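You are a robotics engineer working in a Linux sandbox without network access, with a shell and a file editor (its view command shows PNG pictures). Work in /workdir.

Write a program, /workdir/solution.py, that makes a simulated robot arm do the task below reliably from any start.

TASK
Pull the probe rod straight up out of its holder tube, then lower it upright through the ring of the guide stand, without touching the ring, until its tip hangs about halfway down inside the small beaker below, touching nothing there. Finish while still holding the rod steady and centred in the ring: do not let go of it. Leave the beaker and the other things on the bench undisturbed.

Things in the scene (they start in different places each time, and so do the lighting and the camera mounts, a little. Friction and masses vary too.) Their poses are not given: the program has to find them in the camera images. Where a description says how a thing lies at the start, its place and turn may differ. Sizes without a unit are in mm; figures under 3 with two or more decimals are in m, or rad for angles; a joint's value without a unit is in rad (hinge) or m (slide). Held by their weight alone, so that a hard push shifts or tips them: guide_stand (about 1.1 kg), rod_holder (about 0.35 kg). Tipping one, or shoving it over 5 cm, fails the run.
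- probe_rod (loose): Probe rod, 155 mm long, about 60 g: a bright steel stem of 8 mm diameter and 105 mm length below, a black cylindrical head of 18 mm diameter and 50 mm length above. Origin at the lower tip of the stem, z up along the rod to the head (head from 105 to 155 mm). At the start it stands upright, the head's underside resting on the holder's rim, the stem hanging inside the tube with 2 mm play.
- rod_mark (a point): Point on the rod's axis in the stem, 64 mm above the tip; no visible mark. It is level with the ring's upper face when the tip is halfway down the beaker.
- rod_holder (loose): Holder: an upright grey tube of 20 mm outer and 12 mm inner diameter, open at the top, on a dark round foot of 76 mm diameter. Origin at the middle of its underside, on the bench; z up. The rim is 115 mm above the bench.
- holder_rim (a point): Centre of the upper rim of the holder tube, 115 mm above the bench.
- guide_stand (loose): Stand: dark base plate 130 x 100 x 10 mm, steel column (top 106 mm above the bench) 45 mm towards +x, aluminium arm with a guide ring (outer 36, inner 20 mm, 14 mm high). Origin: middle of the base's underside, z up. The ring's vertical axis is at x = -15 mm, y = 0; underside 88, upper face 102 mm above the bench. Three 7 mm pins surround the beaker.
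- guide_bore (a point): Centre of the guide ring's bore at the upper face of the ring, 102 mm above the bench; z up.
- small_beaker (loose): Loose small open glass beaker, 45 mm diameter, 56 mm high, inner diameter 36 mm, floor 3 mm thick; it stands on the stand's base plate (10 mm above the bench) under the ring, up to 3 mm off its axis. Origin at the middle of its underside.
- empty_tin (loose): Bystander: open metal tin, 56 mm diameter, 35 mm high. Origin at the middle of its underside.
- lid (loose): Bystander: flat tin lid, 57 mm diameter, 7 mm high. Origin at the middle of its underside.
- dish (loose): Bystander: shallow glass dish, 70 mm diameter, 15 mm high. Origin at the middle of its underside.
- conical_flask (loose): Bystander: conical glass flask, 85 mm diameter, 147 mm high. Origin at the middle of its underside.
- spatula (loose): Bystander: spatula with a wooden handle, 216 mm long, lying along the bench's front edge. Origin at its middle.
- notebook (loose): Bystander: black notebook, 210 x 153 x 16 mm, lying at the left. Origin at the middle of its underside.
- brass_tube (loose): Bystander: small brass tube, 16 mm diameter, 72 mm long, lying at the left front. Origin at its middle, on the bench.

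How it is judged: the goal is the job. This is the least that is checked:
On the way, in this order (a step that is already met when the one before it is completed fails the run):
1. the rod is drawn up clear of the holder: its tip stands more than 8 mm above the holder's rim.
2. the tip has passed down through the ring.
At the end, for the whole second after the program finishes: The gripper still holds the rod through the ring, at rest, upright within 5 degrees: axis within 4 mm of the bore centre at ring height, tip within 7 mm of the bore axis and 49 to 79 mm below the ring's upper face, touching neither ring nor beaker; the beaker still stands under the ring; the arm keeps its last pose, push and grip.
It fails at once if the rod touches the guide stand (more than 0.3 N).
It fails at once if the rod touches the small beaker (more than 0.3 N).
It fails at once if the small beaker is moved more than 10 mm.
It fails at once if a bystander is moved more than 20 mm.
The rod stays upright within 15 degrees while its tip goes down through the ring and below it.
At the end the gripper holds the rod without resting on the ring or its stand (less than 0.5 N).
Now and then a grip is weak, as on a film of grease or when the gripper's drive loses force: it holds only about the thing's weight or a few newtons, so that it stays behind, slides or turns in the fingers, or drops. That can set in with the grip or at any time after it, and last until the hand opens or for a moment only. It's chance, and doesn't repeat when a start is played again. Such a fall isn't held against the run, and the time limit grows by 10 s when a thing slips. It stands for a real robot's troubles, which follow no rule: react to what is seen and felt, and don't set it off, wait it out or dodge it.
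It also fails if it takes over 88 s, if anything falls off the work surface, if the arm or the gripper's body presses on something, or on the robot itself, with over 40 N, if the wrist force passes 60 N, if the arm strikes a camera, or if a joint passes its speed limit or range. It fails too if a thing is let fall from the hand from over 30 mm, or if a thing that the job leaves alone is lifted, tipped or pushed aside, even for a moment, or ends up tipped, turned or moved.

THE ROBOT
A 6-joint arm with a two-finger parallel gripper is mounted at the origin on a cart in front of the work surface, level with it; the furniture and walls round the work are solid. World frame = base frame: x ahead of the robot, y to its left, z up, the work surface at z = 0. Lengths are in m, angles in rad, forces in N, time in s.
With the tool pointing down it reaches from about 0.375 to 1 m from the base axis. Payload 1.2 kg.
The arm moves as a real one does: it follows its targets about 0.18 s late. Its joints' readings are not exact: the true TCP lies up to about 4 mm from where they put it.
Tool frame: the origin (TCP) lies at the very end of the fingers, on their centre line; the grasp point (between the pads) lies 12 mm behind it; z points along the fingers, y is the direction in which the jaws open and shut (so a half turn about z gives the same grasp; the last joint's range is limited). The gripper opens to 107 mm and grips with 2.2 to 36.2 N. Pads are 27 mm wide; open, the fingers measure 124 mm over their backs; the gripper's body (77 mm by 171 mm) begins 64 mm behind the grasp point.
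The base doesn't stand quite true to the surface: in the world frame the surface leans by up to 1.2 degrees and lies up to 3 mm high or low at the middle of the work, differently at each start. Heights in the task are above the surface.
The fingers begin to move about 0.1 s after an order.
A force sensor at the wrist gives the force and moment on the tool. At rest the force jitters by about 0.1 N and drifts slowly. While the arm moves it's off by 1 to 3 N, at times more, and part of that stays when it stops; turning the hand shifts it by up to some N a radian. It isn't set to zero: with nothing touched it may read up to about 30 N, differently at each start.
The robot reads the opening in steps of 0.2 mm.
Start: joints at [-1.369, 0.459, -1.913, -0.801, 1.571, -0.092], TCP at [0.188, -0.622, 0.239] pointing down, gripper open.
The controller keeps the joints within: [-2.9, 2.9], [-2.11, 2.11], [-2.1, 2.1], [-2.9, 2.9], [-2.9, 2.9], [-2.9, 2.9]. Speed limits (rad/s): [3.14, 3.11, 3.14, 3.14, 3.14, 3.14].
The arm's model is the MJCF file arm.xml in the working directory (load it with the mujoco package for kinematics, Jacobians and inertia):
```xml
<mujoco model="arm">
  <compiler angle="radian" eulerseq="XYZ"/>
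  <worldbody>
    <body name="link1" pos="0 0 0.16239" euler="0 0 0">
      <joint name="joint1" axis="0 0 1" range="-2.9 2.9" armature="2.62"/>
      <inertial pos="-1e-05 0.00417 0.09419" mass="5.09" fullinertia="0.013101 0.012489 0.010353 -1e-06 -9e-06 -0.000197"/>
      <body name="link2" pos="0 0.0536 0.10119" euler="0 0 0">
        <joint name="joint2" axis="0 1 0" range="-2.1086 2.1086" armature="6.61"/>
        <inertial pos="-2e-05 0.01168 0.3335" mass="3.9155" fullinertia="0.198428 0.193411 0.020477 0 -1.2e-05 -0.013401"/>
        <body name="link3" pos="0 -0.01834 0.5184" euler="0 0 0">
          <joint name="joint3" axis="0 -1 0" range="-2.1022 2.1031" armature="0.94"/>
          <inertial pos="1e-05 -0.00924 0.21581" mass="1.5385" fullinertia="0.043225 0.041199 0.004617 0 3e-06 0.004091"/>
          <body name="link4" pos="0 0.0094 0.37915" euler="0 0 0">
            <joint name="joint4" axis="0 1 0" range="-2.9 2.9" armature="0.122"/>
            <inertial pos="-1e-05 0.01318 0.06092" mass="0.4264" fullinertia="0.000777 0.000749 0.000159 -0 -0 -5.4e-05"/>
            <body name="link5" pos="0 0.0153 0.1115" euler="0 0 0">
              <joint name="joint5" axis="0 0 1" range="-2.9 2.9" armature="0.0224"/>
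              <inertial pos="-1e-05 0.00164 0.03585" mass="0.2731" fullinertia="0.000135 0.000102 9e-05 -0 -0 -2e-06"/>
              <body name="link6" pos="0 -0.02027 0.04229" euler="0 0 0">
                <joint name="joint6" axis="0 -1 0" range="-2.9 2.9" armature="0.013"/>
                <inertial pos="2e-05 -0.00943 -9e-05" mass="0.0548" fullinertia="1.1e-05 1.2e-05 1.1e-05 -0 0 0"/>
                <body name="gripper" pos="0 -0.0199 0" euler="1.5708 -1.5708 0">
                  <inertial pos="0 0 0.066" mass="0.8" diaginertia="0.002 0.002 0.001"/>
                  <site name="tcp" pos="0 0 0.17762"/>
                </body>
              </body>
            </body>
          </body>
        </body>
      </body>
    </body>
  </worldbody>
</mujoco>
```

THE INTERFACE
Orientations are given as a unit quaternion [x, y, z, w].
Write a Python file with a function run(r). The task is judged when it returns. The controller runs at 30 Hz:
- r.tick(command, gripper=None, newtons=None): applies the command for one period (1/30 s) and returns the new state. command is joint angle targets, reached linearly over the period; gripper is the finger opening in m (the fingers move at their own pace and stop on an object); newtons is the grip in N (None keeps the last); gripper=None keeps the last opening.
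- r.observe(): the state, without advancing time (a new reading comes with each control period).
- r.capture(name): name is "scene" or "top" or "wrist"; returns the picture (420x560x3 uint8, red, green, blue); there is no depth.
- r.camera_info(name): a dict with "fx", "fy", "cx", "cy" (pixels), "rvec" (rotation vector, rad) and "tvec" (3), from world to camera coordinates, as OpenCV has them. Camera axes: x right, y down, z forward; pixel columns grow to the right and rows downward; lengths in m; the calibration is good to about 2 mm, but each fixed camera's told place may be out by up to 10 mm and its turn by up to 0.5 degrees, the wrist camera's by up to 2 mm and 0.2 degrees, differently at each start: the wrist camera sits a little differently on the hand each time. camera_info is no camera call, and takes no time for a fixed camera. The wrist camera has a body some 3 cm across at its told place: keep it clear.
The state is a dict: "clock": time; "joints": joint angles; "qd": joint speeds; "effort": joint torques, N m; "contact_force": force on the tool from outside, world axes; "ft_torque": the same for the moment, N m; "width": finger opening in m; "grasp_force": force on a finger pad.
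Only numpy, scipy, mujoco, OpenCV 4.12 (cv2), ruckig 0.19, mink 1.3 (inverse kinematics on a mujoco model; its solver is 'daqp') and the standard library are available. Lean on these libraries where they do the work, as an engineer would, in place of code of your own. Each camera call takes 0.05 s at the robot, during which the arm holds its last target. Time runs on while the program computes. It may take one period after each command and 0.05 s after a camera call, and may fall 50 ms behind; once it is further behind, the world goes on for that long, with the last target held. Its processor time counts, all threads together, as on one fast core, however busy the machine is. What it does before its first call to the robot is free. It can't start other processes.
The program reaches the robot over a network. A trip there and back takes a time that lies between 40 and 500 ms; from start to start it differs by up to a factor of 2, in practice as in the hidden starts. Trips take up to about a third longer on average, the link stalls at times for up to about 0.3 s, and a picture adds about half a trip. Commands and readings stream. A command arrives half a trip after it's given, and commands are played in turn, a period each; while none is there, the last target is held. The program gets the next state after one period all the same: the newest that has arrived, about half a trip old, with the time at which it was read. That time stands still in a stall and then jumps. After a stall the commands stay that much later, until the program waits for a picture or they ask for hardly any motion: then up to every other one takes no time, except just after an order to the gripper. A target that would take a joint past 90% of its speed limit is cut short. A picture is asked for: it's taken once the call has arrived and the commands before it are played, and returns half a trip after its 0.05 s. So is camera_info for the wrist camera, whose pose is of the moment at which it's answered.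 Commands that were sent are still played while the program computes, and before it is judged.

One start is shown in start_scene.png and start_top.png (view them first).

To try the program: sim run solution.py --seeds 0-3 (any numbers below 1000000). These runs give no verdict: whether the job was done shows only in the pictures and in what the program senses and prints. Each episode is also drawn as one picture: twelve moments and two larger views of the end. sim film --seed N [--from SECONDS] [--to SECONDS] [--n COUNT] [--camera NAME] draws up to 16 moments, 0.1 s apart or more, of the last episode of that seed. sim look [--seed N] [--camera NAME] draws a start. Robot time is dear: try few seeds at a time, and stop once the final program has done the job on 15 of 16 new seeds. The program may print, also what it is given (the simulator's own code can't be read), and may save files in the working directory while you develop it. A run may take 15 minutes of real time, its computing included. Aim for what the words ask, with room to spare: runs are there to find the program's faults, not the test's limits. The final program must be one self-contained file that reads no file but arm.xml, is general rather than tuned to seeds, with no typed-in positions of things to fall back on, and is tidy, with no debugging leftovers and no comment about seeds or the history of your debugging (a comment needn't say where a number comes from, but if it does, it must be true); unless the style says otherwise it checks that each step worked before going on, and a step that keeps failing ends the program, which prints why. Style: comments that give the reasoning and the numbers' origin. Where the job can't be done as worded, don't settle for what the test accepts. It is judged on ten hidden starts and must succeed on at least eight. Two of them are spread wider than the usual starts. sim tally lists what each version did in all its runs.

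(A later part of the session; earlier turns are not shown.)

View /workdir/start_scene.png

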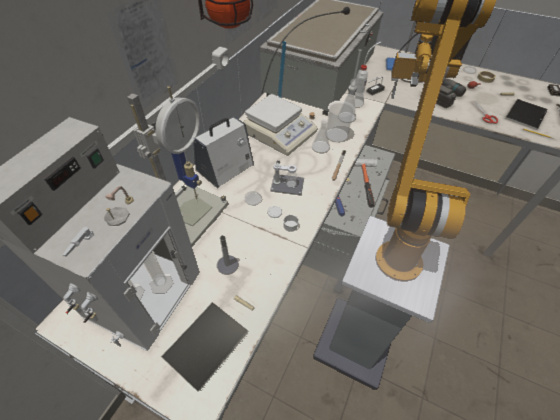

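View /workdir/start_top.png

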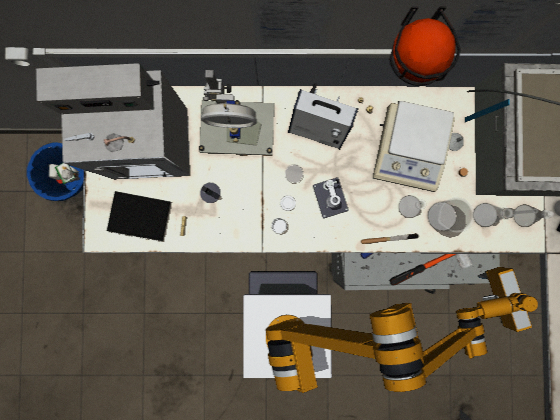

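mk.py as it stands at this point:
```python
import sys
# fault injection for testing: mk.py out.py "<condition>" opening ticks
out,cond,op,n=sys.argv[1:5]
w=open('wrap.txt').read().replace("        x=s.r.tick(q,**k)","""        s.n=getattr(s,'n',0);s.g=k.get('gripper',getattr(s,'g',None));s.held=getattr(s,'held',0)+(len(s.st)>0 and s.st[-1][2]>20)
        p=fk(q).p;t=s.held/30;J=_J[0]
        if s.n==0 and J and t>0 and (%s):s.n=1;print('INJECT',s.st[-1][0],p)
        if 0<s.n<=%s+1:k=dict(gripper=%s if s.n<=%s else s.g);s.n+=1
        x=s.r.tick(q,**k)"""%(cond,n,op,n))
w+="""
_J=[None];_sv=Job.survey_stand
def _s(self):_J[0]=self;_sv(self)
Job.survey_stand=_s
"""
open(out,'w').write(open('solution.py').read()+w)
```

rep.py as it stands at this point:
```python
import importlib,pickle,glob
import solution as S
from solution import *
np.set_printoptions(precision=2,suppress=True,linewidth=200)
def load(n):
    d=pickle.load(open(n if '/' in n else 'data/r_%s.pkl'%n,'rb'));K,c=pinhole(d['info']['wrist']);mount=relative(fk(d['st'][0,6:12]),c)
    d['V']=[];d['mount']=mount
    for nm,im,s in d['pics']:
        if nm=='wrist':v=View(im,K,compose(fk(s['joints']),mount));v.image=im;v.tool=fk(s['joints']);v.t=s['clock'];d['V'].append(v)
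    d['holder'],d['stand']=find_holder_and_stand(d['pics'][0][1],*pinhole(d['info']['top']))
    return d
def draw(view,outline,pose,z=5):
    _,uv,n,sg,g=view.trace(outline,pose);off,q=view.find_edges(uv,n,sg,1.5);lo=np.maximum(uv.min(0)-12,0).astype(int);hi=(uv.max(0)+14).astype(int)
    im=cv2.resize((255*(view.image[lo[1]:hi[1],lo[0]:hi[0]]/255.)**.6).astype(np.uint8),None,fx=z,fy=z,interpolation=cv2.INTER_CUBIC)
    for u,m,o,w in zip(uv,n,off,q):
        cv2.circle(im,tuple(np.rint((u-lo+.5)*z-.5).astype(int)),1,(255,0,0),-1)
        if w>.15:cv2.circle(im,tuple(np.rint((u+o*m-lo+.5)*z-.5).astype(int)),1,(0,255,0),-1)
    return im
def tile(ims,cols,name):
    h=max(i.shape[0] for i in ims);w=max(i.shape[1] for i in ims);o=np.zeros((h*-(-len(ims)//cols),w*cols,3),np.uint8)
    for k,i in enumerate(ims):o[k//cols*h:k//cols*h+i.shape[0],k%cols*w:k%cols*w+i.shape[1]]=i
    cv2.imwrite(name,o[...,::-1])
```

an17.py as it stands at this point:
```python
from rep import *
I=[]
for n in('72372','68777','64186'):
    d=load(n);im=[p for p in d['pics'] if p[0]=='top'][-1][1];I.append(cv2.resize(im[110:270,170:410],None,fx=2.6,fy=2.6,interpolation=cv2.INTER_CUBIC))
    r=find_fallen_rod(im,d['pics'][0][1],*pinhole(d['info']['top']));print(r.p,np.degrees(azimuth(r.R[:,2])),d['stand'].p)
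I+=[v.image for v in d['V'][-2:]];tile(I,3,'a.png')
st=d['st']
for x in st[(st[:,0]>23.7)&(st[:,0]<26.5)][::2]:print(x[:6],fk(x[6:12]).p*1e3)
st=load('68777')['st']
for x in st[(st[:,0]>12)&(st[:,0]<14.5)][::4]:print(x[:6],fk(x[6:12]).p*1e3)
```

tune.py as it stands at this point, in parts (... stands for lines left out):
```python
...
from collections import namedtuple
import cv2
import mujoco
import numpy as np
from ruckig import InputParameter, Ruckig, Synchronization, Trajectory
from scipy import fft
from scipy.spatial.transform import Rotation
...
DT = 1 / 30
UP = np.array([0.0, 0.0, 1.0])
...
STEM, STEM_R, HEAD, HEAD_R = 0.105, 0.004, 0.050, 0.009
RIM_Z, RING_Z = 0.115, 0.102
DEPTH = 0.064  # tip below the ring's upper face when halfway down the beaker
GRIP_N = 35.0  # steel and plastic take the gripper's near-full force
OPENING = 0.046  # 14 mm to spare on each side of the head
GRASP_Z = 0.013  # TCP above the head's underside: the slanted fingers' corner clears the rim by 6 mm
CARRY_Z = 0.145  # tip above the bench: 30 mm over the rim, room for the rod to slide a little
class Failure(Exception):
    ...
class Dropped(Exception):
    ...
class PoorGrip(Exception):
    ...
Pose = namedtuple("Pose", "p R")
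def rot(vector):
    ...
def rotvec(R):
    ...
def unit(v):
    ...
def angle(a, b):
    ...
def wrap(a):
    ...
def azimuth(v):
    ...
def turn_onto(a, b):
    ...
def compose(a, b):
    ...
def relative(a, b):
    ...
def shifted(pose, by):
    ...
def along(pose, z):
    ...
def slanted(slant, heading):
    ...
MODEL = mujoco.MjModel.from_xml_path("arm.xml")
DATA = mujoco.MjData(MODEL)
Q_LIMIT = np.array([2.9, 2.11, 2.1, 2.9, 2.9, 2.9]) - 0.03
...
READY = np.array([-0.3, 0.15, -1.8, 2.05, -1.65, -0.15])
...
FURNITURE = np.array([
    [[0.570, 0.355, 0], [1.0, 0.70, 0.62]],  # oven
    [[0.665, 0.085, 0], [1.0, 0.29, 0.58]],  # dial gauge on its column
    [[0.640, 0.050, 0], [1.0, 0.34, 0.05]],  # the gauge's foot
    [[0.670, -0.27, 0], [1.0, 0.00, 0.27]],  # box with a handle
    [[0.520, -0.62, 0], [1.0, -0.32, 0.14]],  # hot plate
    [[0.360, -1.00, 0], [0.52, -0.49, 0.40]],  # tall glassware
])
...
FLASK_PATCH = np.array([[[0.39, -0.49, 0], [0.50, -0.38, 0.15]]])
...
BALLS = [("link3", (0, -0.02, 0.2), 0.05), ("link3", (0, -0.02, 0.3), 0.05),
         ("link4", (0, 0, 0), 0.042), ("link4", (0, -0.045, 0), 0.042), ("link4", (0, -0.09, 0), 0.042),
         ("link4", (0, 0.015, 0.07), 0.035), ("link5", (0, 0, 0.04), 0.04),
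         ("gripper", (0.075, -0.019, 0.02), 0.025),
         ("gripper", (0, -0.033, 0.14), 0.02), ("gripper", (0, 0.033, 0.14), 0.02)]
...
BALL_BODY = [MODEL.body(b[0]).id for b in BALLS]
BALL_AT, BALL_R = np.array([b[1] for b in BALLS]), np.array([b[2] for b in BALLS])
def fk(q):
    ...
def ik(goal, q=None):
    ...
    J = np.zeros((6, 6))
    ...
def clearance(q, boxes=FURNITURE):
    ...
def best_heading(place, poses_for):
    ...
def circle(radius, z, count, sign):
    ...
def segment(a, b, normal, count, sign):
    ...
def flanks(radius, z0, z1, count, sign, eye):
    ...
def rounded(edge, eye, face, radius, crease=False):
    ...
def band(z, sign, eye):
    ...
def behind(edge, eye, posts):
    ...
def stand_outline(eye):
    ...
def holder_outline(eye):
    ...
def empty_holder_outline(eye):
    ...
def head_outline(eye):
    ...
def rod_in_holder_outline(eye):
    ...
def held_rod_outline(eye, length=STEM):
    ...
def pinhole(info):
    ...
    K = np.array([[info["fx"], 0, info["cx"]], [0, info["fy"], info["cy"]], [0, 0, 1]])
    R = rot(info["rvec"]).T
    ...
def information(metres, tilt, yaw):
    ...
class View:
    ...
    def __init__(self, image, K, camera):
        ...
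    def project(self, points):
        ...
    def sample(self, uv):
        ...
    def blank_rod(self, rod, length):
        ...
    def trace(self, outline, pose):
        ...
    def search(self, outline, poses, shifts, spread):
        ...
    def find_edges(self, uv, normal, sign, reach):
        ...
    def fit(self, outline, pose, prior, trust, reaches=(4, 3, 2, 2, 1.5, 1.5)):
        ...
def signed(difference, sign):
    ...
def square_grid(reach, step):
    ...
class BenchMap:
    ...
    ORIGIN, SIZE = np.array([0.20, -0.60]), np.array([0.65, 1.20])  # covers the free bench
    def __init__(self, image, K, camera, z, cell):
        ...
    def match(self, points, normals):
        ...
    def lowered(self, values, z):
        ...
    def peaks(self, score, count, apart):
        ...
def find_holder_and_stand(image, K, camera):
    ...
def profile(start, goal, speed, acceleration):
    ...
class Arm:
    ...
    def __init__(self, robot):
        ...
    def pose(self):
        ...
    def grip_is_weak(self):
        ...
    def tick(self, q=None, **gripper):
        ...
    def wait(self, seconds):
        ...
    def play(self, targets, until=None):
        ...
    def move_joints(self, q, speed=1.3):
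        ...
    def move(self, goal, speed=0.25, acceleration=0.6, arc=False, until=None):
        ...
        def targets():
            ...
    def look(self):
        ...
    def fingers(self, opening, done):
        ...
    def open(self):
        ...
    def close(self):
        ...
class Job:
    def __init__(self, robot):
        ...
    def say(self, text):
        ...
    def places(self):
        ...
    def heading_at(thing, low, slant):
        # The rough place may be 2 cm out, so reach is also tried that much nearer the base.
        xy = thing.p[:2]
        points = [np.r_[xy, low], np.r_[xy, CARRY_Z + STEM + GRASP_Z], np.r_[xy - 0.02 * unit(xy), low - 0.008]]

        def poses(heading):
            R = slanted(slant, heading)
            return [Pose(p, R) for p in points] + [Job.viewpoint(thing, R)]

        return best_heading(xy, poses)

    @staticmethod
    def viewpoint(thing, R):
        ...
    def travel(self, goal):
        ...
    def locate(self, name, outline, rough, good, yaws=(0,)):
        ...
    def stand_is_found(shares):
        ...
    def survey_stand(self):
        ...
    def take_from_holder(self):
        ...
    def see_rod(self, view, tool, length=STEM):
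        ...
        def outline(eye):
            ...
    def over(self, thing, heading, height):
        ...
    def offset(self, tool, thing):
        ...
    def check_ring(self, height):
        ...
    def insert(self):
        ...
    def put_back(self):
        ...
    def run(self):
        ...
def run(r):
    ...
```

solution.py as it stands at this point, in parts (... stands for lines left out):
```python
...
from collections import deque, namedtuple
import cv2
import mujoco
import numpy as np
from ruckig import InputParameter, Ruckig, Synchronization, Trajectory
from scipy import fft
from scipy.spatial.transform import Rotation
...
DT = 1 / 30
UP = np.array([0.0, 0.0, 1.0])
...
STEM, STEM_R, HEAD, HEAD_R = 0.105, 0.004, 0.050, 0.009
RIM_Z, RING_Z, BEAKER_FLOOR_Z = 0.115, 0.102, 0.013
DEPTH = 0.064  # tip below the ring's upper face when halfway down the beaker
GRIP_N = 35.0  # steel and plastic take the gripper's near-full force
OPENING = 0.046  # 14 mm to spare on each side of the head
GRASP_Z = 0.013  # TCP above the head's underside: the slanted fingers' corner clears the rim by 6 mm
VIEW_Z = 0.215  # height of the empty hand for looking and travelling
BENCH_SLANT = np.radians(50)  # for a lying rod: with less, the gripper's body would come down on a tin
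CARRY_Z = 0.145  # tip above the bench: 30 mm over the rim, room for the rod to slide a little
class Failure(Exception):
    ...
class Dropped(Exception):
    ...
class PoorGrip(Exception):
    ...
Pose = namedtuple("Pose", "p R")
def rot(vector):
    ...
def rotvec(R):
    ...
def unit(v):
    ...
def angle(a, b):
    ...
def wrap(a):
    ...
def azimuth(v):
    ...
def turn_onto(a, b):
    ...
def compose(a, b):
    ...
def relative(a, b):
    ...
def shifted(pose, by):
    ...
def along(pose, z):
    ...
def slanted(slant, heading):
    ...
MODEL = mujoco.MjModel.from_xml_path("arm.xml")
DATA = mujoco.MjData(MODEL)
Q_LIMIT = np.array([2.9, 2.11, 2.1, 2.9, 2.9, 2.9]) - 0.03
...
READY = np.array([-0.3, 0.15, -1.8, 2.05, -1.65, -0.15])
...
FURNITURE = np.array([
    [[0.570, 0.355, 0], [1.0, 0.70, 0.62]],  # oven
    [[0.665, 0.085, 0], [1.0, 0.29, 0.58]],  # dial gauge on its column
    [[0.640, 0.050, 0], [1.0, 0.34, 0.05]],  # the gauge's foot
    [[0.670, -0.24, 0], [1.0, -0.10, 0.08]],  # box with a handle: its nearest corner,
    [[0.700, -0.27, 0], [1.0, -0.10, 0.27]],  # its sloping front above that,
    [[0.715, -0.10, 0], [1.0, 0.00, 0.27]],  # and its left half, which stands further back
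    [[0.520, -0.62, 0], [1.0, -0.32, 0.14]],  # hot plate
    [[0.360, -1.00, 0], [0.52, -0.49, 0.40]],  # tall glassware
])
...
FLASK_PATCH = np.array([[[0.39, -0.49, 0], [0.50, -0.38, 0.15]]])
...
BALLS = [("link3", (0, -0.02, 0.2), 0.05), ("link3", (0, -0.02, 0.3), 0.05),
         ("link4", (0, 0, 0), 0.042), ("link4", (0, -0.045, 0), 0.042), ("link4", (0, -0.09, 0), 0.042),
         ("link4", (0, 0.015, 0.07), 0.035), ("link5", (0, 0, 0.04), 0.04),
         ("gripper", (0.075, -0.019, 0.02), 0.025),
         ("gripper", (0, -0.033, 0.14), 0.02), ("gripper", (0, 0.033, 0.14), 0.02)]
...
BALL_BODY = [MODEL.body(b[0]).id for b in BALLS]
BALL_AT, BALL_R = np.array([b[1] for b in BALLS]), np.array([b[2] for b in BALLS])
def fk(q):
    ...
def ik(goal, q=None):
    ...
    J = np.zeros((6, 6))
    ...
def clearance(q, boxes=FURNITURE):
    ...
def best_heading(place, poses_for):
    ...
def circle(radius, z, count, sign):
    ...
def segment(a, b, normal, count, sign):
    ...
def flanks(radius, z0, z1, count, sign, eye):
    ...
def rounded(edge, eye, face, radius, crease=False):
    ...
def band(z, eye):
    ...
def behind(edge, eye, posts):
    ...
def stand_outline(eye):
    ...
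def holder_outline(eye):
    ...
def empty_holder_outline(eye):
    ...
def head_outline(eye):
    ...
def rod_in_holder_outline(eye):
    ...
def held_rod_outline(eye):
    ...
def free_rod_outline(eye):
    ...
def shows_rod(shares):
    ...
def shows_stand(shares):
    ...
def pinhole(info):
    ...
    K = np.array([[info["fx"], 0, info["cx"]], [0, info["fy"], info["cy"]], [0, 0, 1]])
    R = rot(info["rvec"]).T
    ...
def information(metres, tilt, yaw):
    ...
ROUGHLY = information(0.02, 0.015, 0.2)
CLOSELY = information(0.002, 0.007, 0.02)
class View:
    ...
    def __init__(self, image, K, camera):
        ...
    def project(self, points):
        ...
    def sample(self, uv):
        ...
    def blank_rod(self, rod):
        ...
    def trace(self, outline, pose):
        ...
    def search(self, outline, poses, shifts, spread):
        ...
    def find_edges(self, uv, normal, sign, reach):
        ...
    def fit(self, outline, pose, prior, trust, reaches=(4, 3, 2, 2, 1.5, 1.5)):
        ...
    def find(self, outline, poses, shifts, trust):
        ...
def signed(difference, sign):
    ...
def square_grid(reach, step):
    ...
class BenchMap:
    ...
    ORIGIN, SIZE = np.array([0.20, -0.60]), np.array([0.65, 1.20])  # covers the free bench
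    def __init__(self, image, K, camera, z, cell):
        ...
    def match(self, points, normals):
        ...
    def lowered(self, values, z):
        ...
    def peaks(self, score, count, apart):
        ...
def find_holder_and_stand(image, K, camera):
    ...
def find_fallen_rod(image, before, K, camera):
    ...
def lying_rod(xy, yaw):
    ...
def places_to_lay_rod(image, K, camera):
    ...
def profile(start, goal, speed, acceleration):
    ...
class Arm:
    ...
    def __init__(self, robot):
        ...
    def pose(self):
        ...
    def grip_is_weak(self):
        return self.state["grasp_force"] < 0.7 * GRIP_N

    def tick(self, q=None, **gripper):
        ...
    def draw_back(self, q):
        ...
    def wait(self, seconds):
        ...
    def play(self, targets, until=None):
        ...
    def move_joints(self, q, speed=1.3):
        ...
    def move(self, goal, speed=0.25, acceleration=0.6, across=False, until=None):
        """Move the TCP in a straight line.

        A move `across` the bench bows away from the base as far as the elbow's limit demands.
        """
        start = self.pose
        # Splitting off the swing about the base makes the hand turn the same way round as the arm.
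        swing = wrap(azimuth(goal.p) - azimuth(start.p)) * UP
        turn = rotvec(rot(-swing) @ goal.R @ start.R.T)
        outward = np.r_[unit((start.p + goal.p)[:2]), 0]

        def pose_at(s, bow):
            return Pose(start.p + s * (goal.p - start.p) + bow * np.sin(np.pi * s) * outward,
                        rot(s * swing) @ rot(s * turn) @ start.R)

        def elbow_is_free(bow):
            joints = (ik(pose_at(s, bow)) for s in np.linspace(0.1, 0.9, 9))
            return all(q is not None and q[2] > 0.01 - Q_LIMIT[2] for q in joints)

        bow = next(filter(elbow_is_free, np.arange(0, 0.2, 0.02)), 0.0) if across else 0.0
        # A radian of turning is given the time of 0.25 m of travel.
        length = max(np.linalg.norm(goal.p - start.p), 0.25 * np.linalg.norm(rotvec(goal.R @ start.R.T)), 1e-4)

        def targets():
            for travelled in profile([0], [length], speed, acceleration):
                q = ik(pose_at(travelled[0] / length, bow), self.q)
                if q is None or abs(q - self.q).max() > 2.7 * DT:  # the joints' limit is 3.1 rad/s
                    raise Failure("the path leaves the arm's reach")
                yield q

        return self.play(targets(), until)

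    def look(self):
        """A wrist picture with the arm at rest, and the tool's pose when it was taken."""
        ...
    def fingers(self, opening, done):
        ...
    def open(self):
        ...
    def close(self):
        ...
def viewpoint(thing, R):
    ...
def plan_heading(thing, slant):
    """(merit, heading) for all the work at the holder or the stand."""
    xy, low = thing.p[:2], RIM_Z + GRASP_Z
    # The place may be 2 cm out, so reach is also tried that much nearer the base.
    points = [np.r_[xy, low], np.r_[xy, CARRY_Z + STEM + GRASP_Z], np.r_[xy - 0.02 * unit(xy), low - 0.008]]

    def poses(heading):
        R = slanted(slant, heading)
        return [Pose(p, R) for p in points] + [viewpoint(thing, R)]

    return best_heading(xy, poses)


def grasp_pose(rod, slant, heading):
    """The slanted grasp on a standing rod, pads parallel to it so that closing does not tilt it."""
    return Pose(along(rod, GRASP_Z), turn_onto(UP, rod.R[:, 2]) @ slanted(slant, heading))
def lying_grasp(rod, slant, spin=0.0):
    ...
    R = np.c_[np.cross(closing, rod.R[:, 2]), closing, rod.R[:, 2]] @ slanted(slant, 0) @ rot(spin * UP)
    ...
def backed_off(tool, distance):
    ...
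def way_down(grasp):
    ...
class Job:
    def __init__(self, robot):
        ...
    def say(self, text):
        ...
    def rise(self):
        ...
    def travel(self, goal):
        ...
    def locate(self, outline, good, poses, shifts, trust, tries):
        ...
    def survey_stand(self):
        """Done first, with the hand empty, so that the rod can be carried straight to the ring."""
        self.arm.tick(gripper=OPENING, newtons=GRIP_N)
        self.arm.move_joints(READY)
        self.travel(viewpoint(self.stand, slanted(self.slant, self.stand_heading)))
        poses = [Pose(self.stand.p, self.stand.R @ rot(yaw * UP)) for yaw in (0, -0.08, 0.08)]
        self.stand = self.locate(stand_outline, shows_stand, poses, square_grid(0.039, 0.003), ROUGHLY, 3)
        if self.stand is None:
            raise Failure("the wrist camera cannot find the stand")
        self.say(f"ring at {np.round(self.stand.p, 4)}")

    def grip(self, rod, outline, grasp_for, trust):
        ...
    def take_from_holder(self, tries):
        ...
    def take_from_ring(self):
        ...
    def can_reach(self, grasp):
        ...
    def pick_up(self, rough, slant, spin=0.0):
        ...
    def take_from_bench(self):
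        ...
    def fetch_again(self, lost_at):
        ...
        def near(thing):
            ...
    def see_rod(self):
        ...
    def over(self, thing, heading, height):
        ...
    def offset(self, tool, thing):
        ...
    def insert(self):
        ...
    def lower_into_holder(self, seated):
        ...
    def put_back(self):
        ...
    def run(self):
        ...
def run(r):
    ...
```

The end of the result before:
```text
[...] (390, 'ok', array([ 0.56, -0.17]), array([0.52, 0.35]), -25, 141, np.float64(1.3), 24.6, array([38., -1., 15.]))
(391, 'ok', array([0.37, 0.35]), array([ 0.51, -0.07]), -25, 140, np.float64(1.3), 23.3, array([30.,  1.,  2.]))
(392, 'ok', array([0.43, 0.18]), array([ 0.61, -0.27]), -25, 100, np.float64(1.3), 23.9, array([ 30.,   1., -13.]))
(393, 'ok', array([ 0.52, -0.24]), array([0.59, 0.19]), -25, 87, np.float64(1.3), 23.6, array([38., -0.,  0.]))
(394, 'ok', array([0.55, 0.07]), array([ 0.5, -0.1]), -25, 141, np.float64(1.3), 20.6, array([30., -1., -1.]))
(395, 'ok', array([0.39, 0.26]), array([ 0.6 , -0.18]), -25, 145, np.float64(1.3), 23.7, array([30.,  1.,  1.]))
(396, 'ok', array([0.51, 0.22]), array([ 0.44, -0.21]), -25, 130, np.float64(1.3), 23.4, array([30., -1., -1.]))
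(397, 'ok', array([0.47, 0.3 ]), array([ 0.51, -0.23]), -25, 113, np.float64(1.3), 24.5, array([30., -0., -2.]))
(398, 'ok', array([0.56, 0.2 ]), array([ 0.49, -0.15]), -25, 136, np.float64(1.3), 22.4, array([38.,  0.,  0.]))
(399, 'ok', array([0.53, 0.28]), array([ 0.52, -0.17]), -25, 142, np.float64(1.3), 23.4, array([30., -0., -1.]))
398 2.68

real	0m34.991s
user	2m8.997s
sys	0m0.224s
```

```bash
cd /workdir; python - <<'E'
s=open('solution.py').read()
def rep(a,b,n=1):
    global s
    assert s.count(a)>=1,a
    s=s.replace(a,b)
def between(a,b,new):
    global s
    i=s.index(a);j=s.index(b,i) if b else len(s);s=s[:i]+new+s[j:]
between("        def elbow_is_free","        def targets():",'''        # A radian of turning is given the time of 0.25 m of travel.
        length = max(np.linalg.norm(goal.p - start.p), 0.25 * np.linalg.norm(rotvec(goal.R @ start.R.T)), 1e-4)
        bow = 0.0
        if across:
            for bow in np.arange(0, 0.2, 0.02):
                joints = [ik(pose_at(s, bow)) for s in np.linspace(0, 1, 11)]
                if all(q is not None for q in joints) and min(q[2] for q in joints[1:-1]) > 0.01 - Q_LIMIT[2]:
                    break
            else:
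                raise Failure("there is no way across the bench")
            # Slow enough that no joint passes 1.5 rad/s, half its limit.
            length = max(length, 10 * abs(np.diff(joints, axis=0)).max() * speed / 1.5)

''')
between("    xy, low = thing.p[:2], RIM_Z","    return best_heading(xy, poses)",'''    xy = thing.p[:2]
    low, high = np.r_[xy, RIM_Z + GRASP_Z], np.r_[xy, CARRY_Z + STEM + GRASP_Z]
    nearer = np.r_[-0.025 * unit(xy), -0.008]  # the place may be this far out, on the side where reach ends

    def poses(heading):
        R = slanted(slant, heading)
        approach = [Pose(low, R), backed_off(Pose(low, R), 0.045), viewpoint(thing, R)]
        return [Pose(low, R), Pose(high, R)] + [shifted(pose, nearer) for pose in approach]

''')
rep('''        self.arm.move_joints(READY)
        self.travel(viewpoint(self.stand''','''        self.arm.move_joints(np.r_[self.arm.q[0], READY[1:]], 1.6)  # flips the wrist beside the bench
        self.arm.move_joints(READY)
        self.travel(viewpoint(self.stand''')
open('solution.py','w').write(s)
E
time python dry.py | cut -c1-220 | tail -30
```

```text
(216, 'ok', array([0.58, 0.28]), array([ 0.46, -0.13]), 9, 143, np.float64(1.6), 24.7, array([38.,  0., 44.]))
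400 1.6

real	0m36.141s
user	2m20.164s
sys	0m0.294s
```

```bash
cd /workdir; python mk.py f_mid.py "t>3 and np.linalg.norm(p[:2]-J.holder.p[:2])>.2" .03 8
python mk.py f_ring.py "t>3 and np.linalg.norm(p[:2]-J.stand.p[:2])<.01 and p[2]<.2" .03 8
python mk.py f_slide.py "t>3 and np.linalg.norm(p[:2]-J.holder.p[:2])>.12" .0185 3
sim run f_mid.py --seeds 17-19; sim run f_ring.py --seeds 15; sim run f_slide.py --seeds 21
```

```text
seed 17: ran (71.81 s, 1.3 s of it while the program computed)
  peaks (forces smoothed over 0.04 s; joint_speed as a share of its limit): {'wrist_N': 1.52, 'joint_speed': 0.51}
  printed:
      7.8 s  ring at [0.507  0.245  0.1084]
     10.6 s  rod in its holder at [ 0.5024 -0.2068  0.1159]
    INJECT 18.6833 [ 0.50487274 -0.00458354  0.26611739]
     20.1 s  the rod has left the fingers; taking a new grip
     23.9 s  the rod lies at [0.5   0.108 0.013]
     46.2 s  laid the rod down at [ 0.44  -0.1    0.013]
     63.9 s  tip +43.2 mm from the ring's face, rod 0.5 mm off its axis
     66.0 s  tip +12.0 mm from the ring's face, rod 0.2 mm off its axis
     69.1 s  tip -63.8 mm from the ring's face, rod 1.2 mm off its axis
     70.3 s  tip -64.0 mm from the ring's face, rod 0.5 mm off its axis
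     70.3 s  done: the rod hangs centred in the ring, its tip halfway down the beaker
    data/r_68101.pkl
seed 18: ran (66.36 s, 1.4 s of it while the program computed)
  peaks (forces smoothed over 0.04 s; joint_speed as a share of its limit): {'wrist_N': 1.77, 'joint_speed': 0.51}
  printed:
      7.8 s  ring at [ 0.4872 -0.2501  0.1055]
     10.6 s  rod in its holder at [0.5498 0.1974 0.1222]
    INJECT 18.7 [ 0.52016335 -0.00593025  0.26836535]
     20.1 s  the rod has left the fingers; taking a new grip
     23.6 s  the rod lies at [ 0.515 -0.096  0.014]
     42.4 s  laid the rod down at [0.46  0.26  0.014]
     59.6 s  tip +42.8 mm from the ring's face, rod 1.7 mm off its axis
     61.6 s  tip +11.7 mm from the ring's face, rod 0.2 mm off its axis
     64.8 s  tip -64.4 mm from the ring's face, rod 0.8 mm off its axis
     64.8 s  done: the rod hangs centred in the ring, its tip halfway down the beaker
    data/r_73577.pkl
seed 19: ran (27.51 s, 1.05 s of it while the program computed)
  peaks (forces smoothed over 0.04 s; joint_speed as a share of its limit): {'wrist_N': 2.9, 'joint_speed': 0.51}
  printed:
      7.1 s  ring at [ 0.4721 -0.1675  0.1004]
      9.7 s  rod in its holder at [0.3955 0.1579 0.1171]
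    INJECT 17.5 [ 0.44210125 -0.04295437  0.26290982]
     18.8 s  the rod has left the fingers; taking a new grip
     23.8 s  the rod lies at [ 0.497 -0.024  0.009]
    Stopped: the fallen rod lies where the hand cannot take it
    data/r_63974.pkl
seed 17 drawn, picture: /workdir/pics/film_30_17.png
seed 18 drawn, picture: /workdir/pics/film_30_18.png
seed 19 drawn, picture: /workdir/pics/film_30_19.png
3 run
seed 15: ran (45.73 s, 1.13 s of it while the program computed)
  peaks (forces smoothed over 0.04 s; joint_speed as a share of its limit): {'wrist_N': 44.37, 'joint_speed': 0.51}
  printed:
      8.0 s  ring at [0.5181 0.2144 0.1035]
     10.9 s  rod in its holder at [ 0.3933 -0.1865  0.1121]
     15.9 s  the grip lost its force; taking a new grip
     19.6 s  rod in its holder at [ 0.3937 -0.1879  0.1127]
     30.7 s  tip +42.4 mm from the ring's face, rod 0.7 mm off its axis
     32.9 s  tip +11.6 mm from the ring's face, rod 0.2 mm off its axis
    INJECT 33.7833 [0.51678382 0.21456588 0.19923319]
     35.1 s  the rod has left the fingers; taking a new grip
     41.3 s  the rod lies at [0.518 0.231 0.009]
    Stopped: the fallen rod lies where the hand cannot take it
    data/r_64186.pkl
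seed 15 drawn, picture: /workdir/pics/film_31_15.png
1 run
seed 21: ran (59.5 s, 0.74 s of it while the program computed)
  peaks (forces smoothed over 0.04 s; joint_speed as a share of its limit): {'wrist_N': 1.29, 'joint_speed': 0.51}
  printed:
      7.8 s  ring at [0.4701 0.3207 0.1031]
     10.8 s  rod in its holder at [ 0.5438 -0.2561  0.1212]
     15.5 s  the grip lost its force; taking a new grip
     19.0 s  rod in its holder at [ 0.5442 -0.2566  0.1206]
    INJECT 26.5083 [ 0.53189221 -0.13598575  0.26754645]
     29.9 s  tip +9.7 mm from the ring's face, rod 0.5 mm off its axis
     29.9 s  the rod has slipped 33 mm
     29.9 s  the rod is working its way out of the fingers; putting it back
     40.8 s  rod in its holder at [ 0.5439 -0.2564  0.1207]
     51.7 s  tip +43.0 mm from the ring's face, rod 0.3 mm off its axis
     53.7 s  tip +12.2 mm from the ring's face, rod 0.4 mm off its axis
     56.8 s  tip -63.4 mm from the ring's face, rod 1.0 mm off its axis
     58.1 s  tip -64.1 mm from the ring's face, rod 0.2 mm off its axis
     58.1 s  done: the rod hangs centred in the ring, its tip halfway down the beaker
    data/r_36118.pkl
seed 21 drawn, picture: /workdir/pics/film_32_21.png
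1 run
```

View /workdir/pics/film_30_17.png

```bash
cd /workdir; cat > an17.py <<'E'
from rep import *
I=[]
for n in('68101','73577','63974','64186'):
    d=load(n);im=[p for p in d['pics'] if p[0]=='top'][-1][1];I.append(cv2.resize(im[110:270,170:410],None,fx=2.3,fy=2.3,interpolation=cv2.INTER_CUBIC))
    r=find_fallen_rod(im,d['pics'][0][1],*pinhole(d['info']['top']));print(r.p,np.degrees(azimuth(r.R[:,2])),d['stand'].p)
    if n in('68101','73577'):I+=[v.image for v in d['V'] if 25<v.t<60 ][:4]+[d['V'][-1].image]
I+=[v.image for v in d['V'][-1:]];tile(I,4,'a.png')
st=d['st']
for x in st[(st[:,0]>34.2)&(st[:,0]<35.6)][::2]:print(x[:6],fk(x[6:12]).p*1e3,fk(x[12:]).p[2]*1e3)
for n in('64186','36118'):
    st=load(n)['st'];print([(round(float(x[0]),1),round(float(x[2]),1)) for x in st[(st[:,0]>14)&(st[:,0]<16)][::4]])
E
python an17.py
```

View /workdir/a.png

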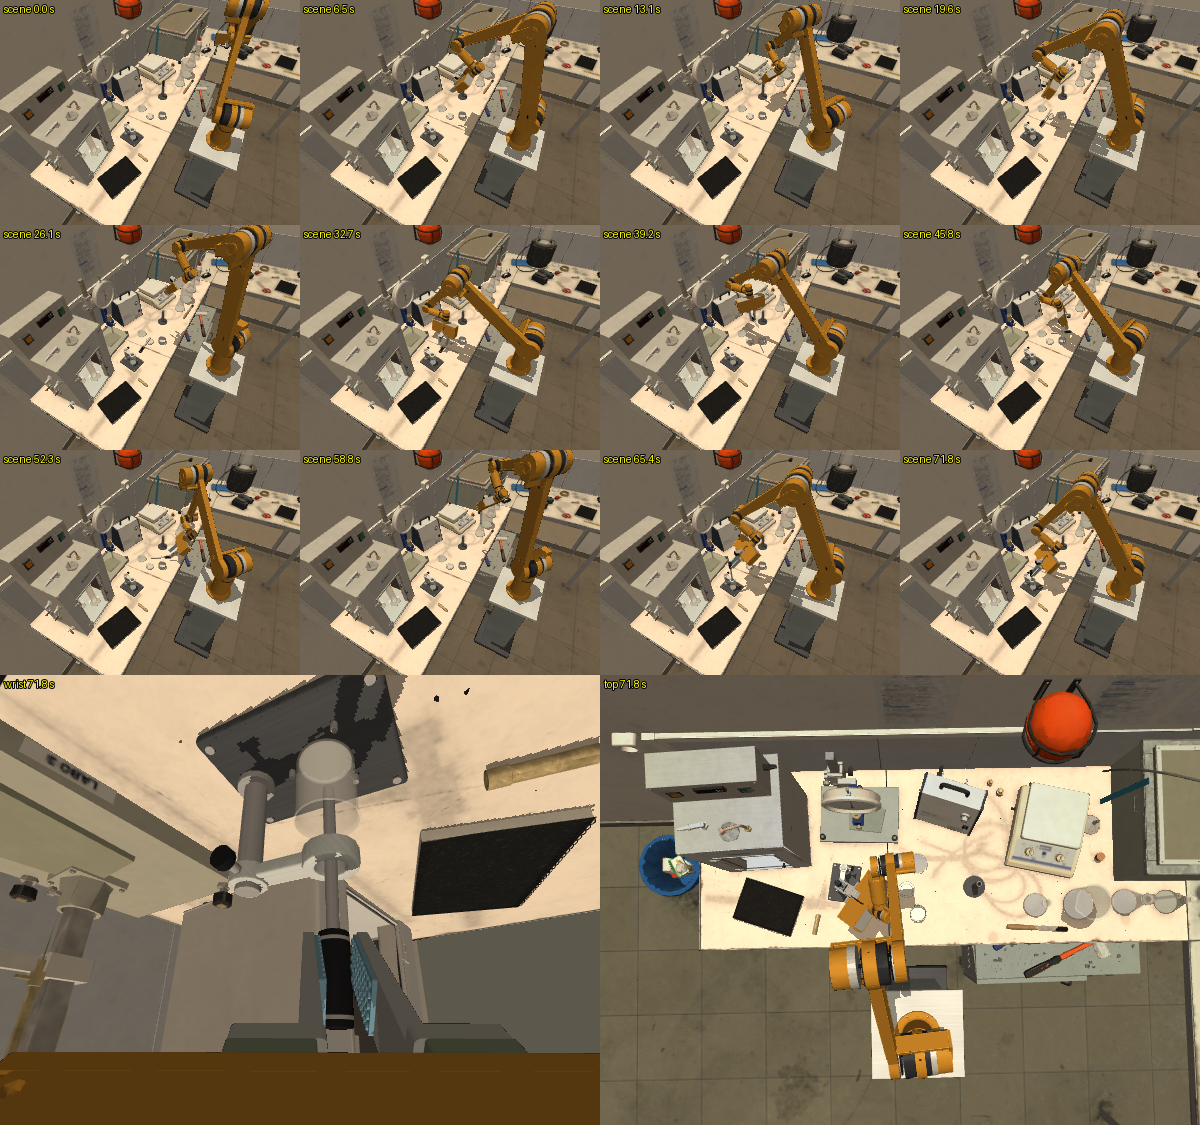

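```text
[0.5  0.11 0.01] 90.0 [0.5  0.25 0.1 ]
[ 0.52 -0.1   0.01] -95.0 [ 0.49 -0.24  0.1 ]
[ 0.5  -0.02  0.01] -35.0 [ 0.48 -0.16  0.1 ]
[0.52 0.23 0.01] -20.0 [0.52 0.22 0.1 ]
[34.22  0.02 34.81 -2.52 -3.86  5.45] [516.82 214.49 206.78] 181.23442128058798
[34.26  0.02 34.81 -2.88 -3.48  5.72] [516.82 214.51 204.92] 178.2346262036784
[34.26  0.02 34.81 -2.88 -3.48  5.72] [516.82 214.51 204.92] 175.23483095282594
[34.26  0.02 34.81 -2.88 -3.48  5.72] [516.82 214.51 204.92] 172.2350355303607
[34.49  0.03  0.   -2.59 -3.32  6.24] [516.84 214.61 194.55] 169.2352399387206
[34.56  0.03  0.   -2.26 -4.08  6.09] [516.8  214.65 191.55] 166.23748192924046
[34.61  0.02  0.   -2.31 -3.7   6.2 ] [516.7  214.66 189.61] 163.3778142641942
[34.61  0.02  0.   -2.31 -3.7   6.2 ] [516.7  214.66 189.61] 161.00721878942173
[34.77  0.    0.   -1.88 -3.82  5.92] [516.81 214.74 186.83] 160.12107855139905
[34.84  0.    0.   -2.06 -4.02  6.15] [516.89 214.79 185.1 ] 161.00909889836677
[34.91  0.    0.   -2.06 -3.37  6.1 ] [516.83 214.81 182.52] 167.0966364208363
[34.93  0.    0.   -1.77 -3.65  6.02] [516.81 214.79 181.42] 179.00220814151453
[34.99  0.    0.   -2.13 -3.08  6.16] [516.74 214.81 178.73] 191.7414527731596
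[35.05  0.    0.   -2.45 -3.54  5.87] [516.68 214.83 176.01] 199.92174997368673
[35.12  0.    0.   -2.4  -3.43  6.26] [516.66 214.85 172.96] 201.80515364895484
[35.17  0.    7.97 -2.88 -4.61 23.61] [516.97 214.93 170.94] 201.82516898300534
[35.3   0.   17.02 -4.7  -4.84 44.24] [519.21 215.61 169.9 ] 201.82516898300534
[35.37  0.   20.61 -5.25 -4.31 52.59] [520.12 216.09 169.49] 201.82516898300534
[35.44  0.01 16.23 -2.95 -4.02 43.03] [520.92 216.4  169.02] 201.82516898300534
[35.5   0.02  3.07 -1.42 -4.46 13.58] [520.49 215.61 167.84] 201.82516898300534
[35.57  0.03  0.   -2.02 -3.22  4.99] [517.57 215.15 167.75] 201.82516898300534
[(14.0, 0.0), (14.2, 0.0), (14.3, 0.0), (14.4, 0.0), (14.6, 0.0), (14.8, 0.0), (14.9, 0.0), (15.0, 35.0), (15.1, 27.2), (15.2, 15.3), (15.4, 15.2), (15.5, 15.2), (15.7, 15.2), (15.8, 15.2), (15.9, 15.2)]
[(14.0, 0.0), (14.2, 0.0), (14.3, 0.0), (14.4, 0.0), (14.6, 35.0), (14.7, 25.1), (14.8, 21.1), (15.0, 21.1), (15.1, 21.1), (15.2, 21.1), (15.4, 21.1), (15.5, 21.1), (15.6, 21.1), (15.8, 21.1), (15.8, 2.6)]
```

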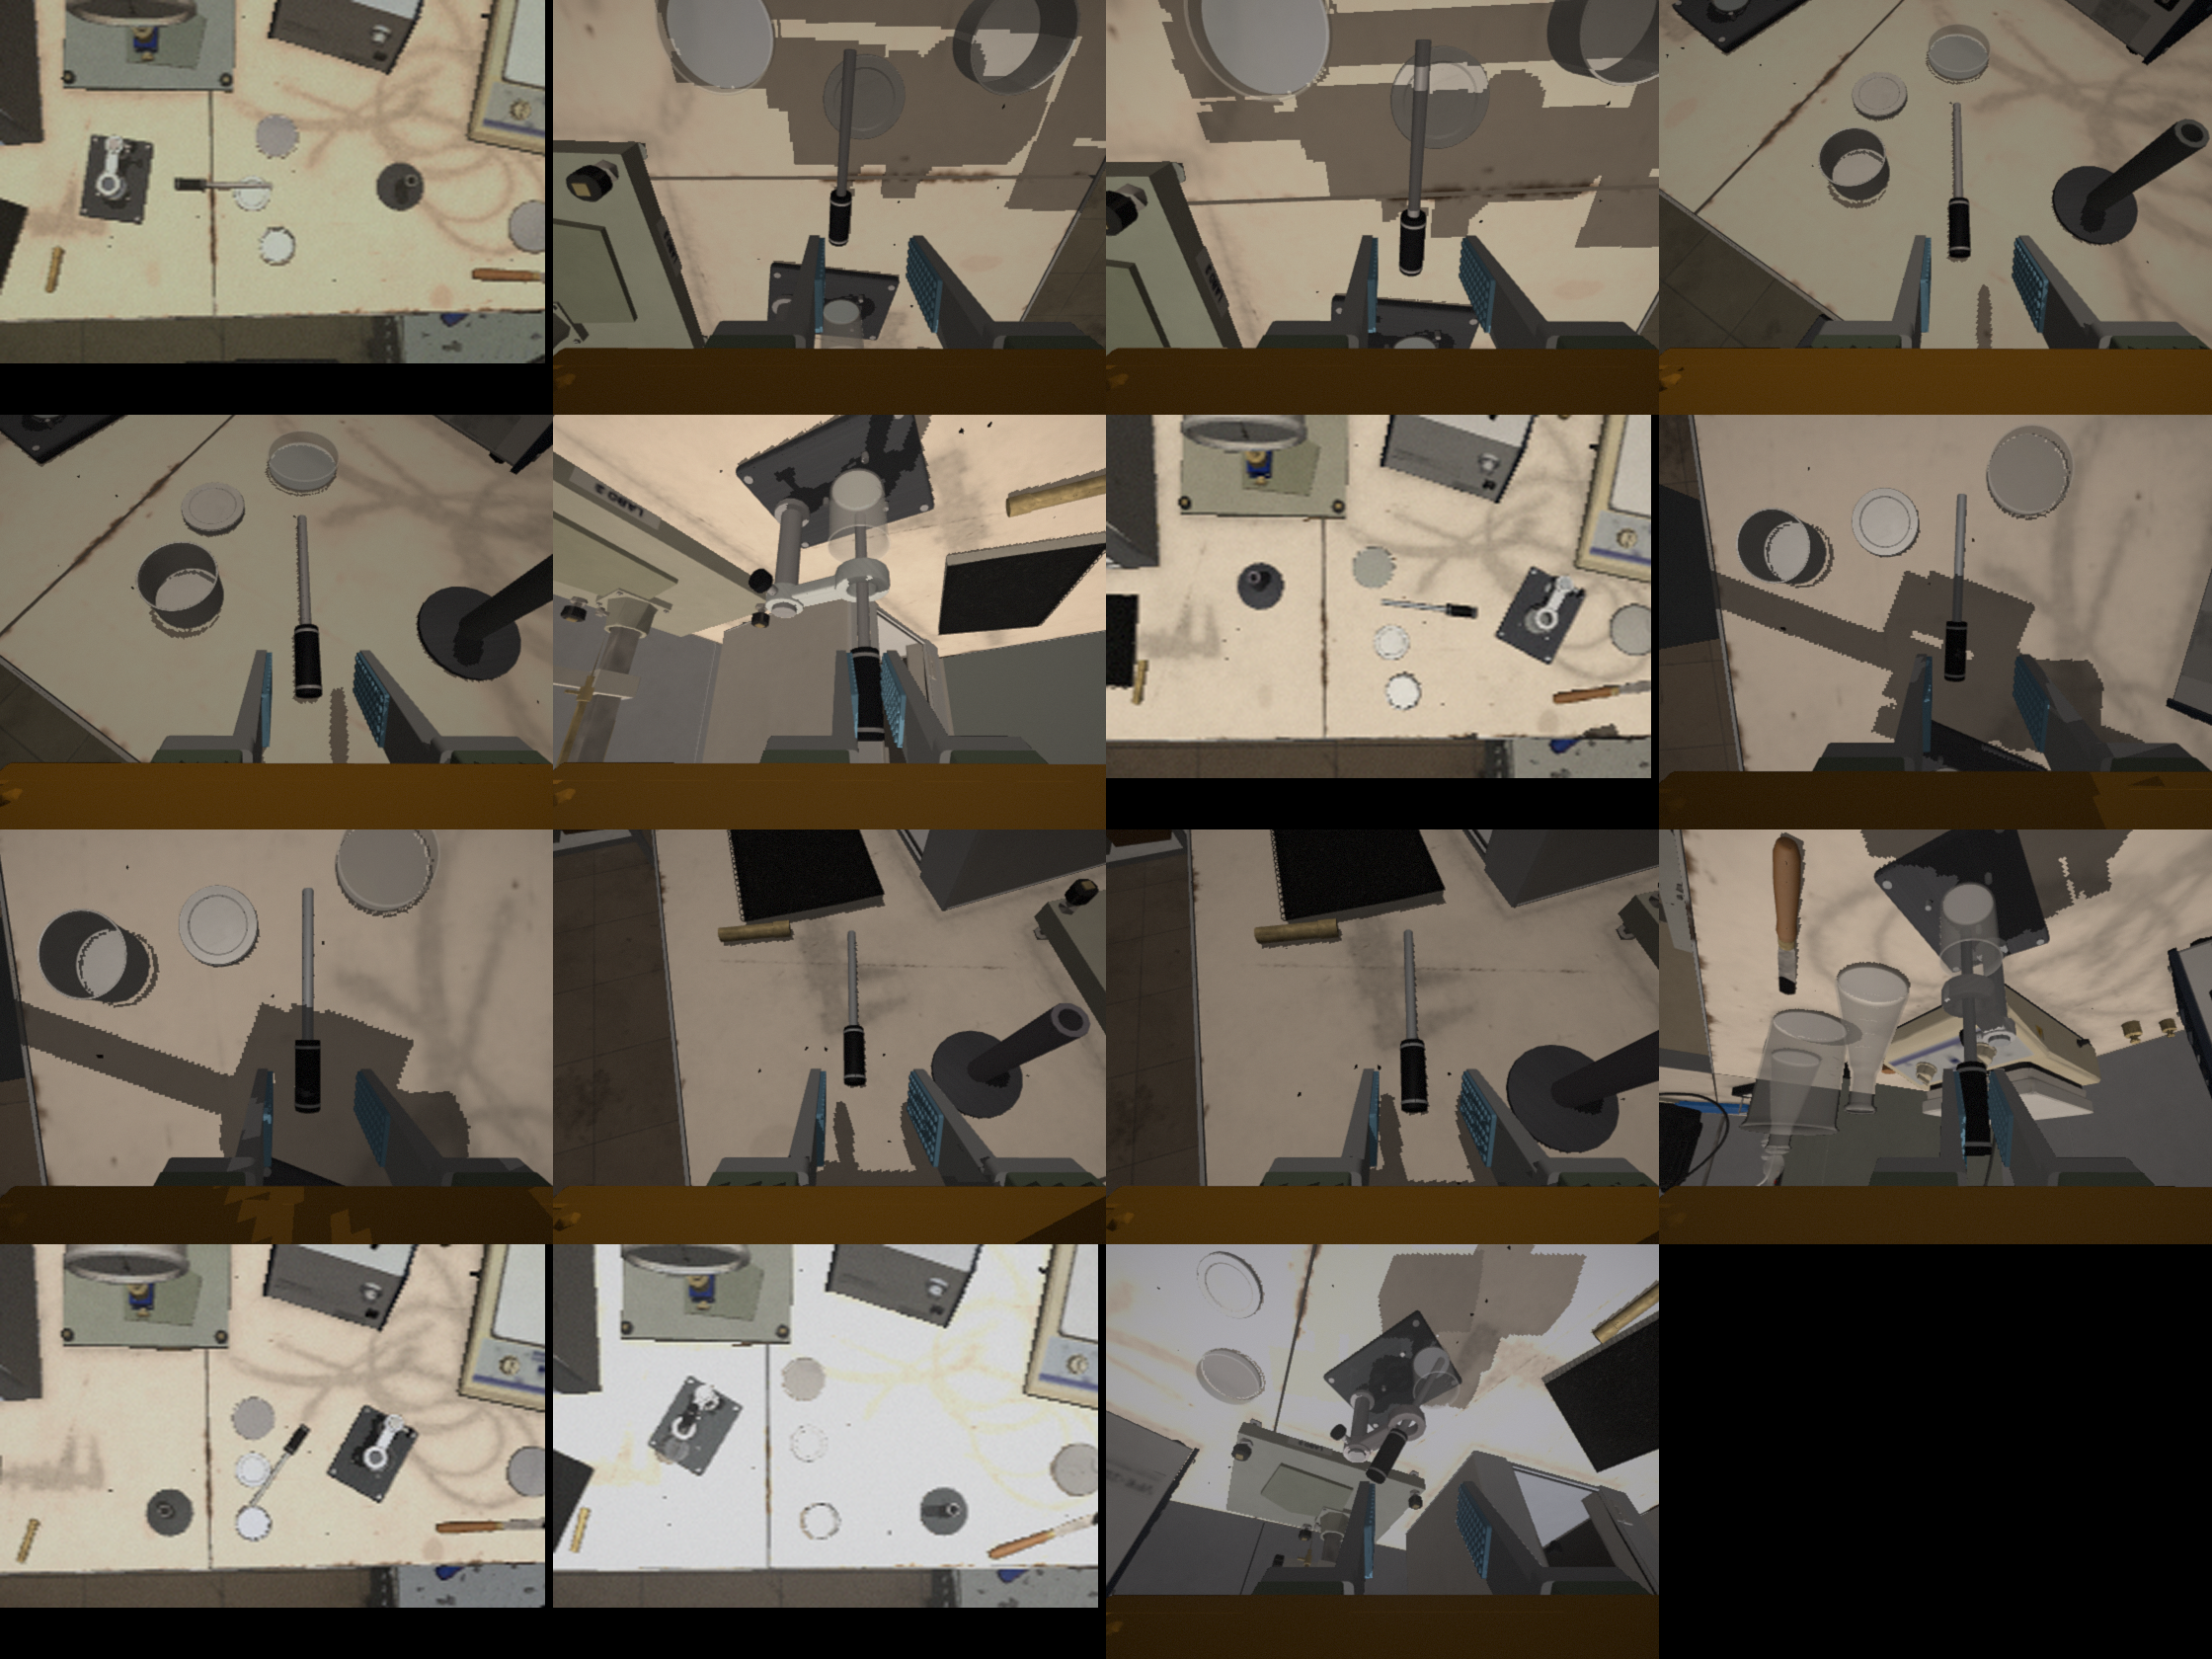

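```bash
cd /workdir; cat > an19.py <<'E'
from rep import *
import time
d=load('63974');j=Job.__new__(Job);j.holder=Pose(np.array([.3955,.1579,.117]),np.eye(3));j.stand=Pose(np.array([.472,-.1675,.1]),np.eye(3))
im=[p for p in d['pics'] if p[0]=='top'][-1][1];rod=find_fallen_rod(im,d['pics'][0][1],*pinhole(d['info']['top']))
G=[(s,p) for s in np.radians([90, 75, 105, 60, 120, 45, 135]) for p in(0,np.pi) if j.can_reach(lying_grasp(rod,s,p))];print(np.degrees(G))
t=time.time();P=places_to_lay_rod(im,*pinhole(d['info']['top']));print(time.time()-t,len(P))
for k,p in enumerate(P[:90]):
    if j.can_reach(lying_grasp(p,BENCH_SLANT)):print(k,p.p,round(np.degrees(azimuth(p.R[:,2]))),[j.can_reach(lying_grasp(p,*g)) for g in G])
E
python an19.py
sed -i 's/return self.state\["grasp_force"\] < 0.7 \* GRIP_N/return self.state["grasp_force"] < 0.9 * GRIP_N  # a sound grip reads within 1 % of the order/' solution.py
python mk.py f_ring.py "t>3 and np.linalg.norm(p[:2]-J.stand.p[:2])<.01 and p[2]<.228" .03 8; sim run f_ring.py --seeds 22-23
```

```text
[[ 90.   0.]
 [ 90. 180.]
 [105.   0.]
 [105. 180.]
 [120.   0.]
 [120. 180.]]
0.18467068672180176 486
7 [0.52 0.26 0.01] 162 [False, False, False, False, False, False]
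8 [0.5  0.26 0.01] 162 [False, False, False, False, False, False]
11 [0.48 0.26 0.01] 163 [False, False, False, False, False, False]
13 [0.46 0.26 0.01] 164 [False, False, False, False, False, False]
14 [0.52 0.24 0.01] 160 [False, False, False, False, False, False]
15 [0.54 0.22 0.01] 157 [False, False, False, False, False, False]
17 [0.44 0.26 0.01] 166 [False, False, False, False, False, False]
18 [0.42 0.26 0.01] 167 [False, False, False, False, False, False]
20 [0.5  0.24 0.01] 161 [False, False, False, False, False, False]
32 [0.54 0.2  0.01] -115 [False, False, False, False, False, False]
36 [0.4  0.26 0.01] 168 [False, False, False, False, False, False]
37 [0.42 0.24 0.01] 165 [False, False, False, False, False, False]
42 [0.56 0.   0.01] 135 [False, False, False, False, False, False]
44 [0.56 0.18 0.01] -117 [False, False, False, False, False, False]
47 [0.56 0.02 0.01] 137 [False, False, False, False, False, False]
52 [0.54 0.02 0.01] 137 [False, False, False, False, False, False]
53 [0.54 0.18 0.01] -117 [False, False, False, False, False, False]
61 [0.56 0.2  0.01] 155 [False, False, False, False, False, False]
69 [0.56 0.16 0.01] -119 [False, False, False, False, False, False]
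70 [0.4  0.24 0.01] 166 [False, False, False, False, False, False]
73 [0.56 0.12 0.01] -123 [False, False, False, False, False, False]
74 [0.56 0.1  0.01] -125 [False, False, False, False, False, False]
75 [0.56 0.04 0.01] 139 [False, False, False, False, False, False]
77 [0.56 0.14 0.01] -121 [False, False, False, False, False, False]
79 [0.54 0.16 0.01] -118 [False, False, False, False, False, False]
81 [0.56 0.08 0.01] -127 [False, False, False, False, False, False]
85 [0.54 0.14 0.01] -120 [False, False, False, False, False, False]
87 [0.52 0.04 0.01] 139 [True, True, False, False, False, False]
88 [0.52 0.16 0.01] -118 [False, False, False, False, False, False]
seed 22: ran (40.6 s, 0.85 s of it while the program computed)
  peaks (forces smoothed over 0.04 s; joint_speed as a share of its limit): {'wrist_N': 1.81, 'joint_speed': 0.51}
  printed:
      6.9 s  ring at [ 0.4814 -0.057   0.1022]
      9.3 s  rod in its holder at [0.5369 0.2772 0.1142]
     19.1 s  tip +42.7 mm from the ring's face, rod 0.6 mm off its axis
     21.0 s  tip +12.1 mm from the ring's face, rod 0.4 mm off its axis
    INJECT 21.4083 [ 0.48195698 -0.05652499  0.22740475]
     22.5 s  the rod has left the fingers; taking a new grip
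     24.9 s  the rod stands in the beaker
     34.2 s  tip +42.4 mm from the ring's face, rod 0.7 mm off its axis
     36.2 s  tip +12.1 mm from the ring's face, rod 0.1 mm off its axis
     39.1 s  tip -63.8 mm from the ring's face, rod 1.0 mm off its axis
     39.1 s  done: the rod hangs centred in the ring, its tip halfway down the beaker
    data/r_46352.pkl
seed 23: ran (42.65 s, 0.89 s of it while the program computed)
  peaks (forces smoothed over 0.04 s; joint_speed as a share of its limit): {'wrist_N': 4.32, 'joint_speed': 0.51}
  printed:
      7.7 s  ring at [0.4904 0.1939 0.1056]
     10.4 s  rod in its holder at [ 0.579  -0.1833  0.1252]
     21.0 s  tip +42.7 mm from the ring's face, rod 0.9 mm off its axis
     23.1 s  tip +12.0 mm from the ring's face, rod 0.1 mm off its axis
    INJECT 23.5333 [0.48921087 0.19530734 0.22664782]
     24.8 s  the rod has left the fingers; taking a new grip
     27.5 s  the rod stands in the beaker
     35.9 s  tip +43.8 mm from the ring's face, rod 0.3 mm off its axis
     38.0 s  tip +12.2 mm from the ring's face, rod 0.5 mm off its axis
     41.2 s  tip -64.3 mm from the ring's face, rod 0.6 mm off its axis
     41.2 s  done: the rod hangs centred in the ring, its tip halfway down the beaker
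    data/r_15284.pkl
seed 22 drawn, picture: /workdir/pics/film_34_22.png
seed 23 drawn, picture: /workdir/pics/film_34_23.png
2 run
```

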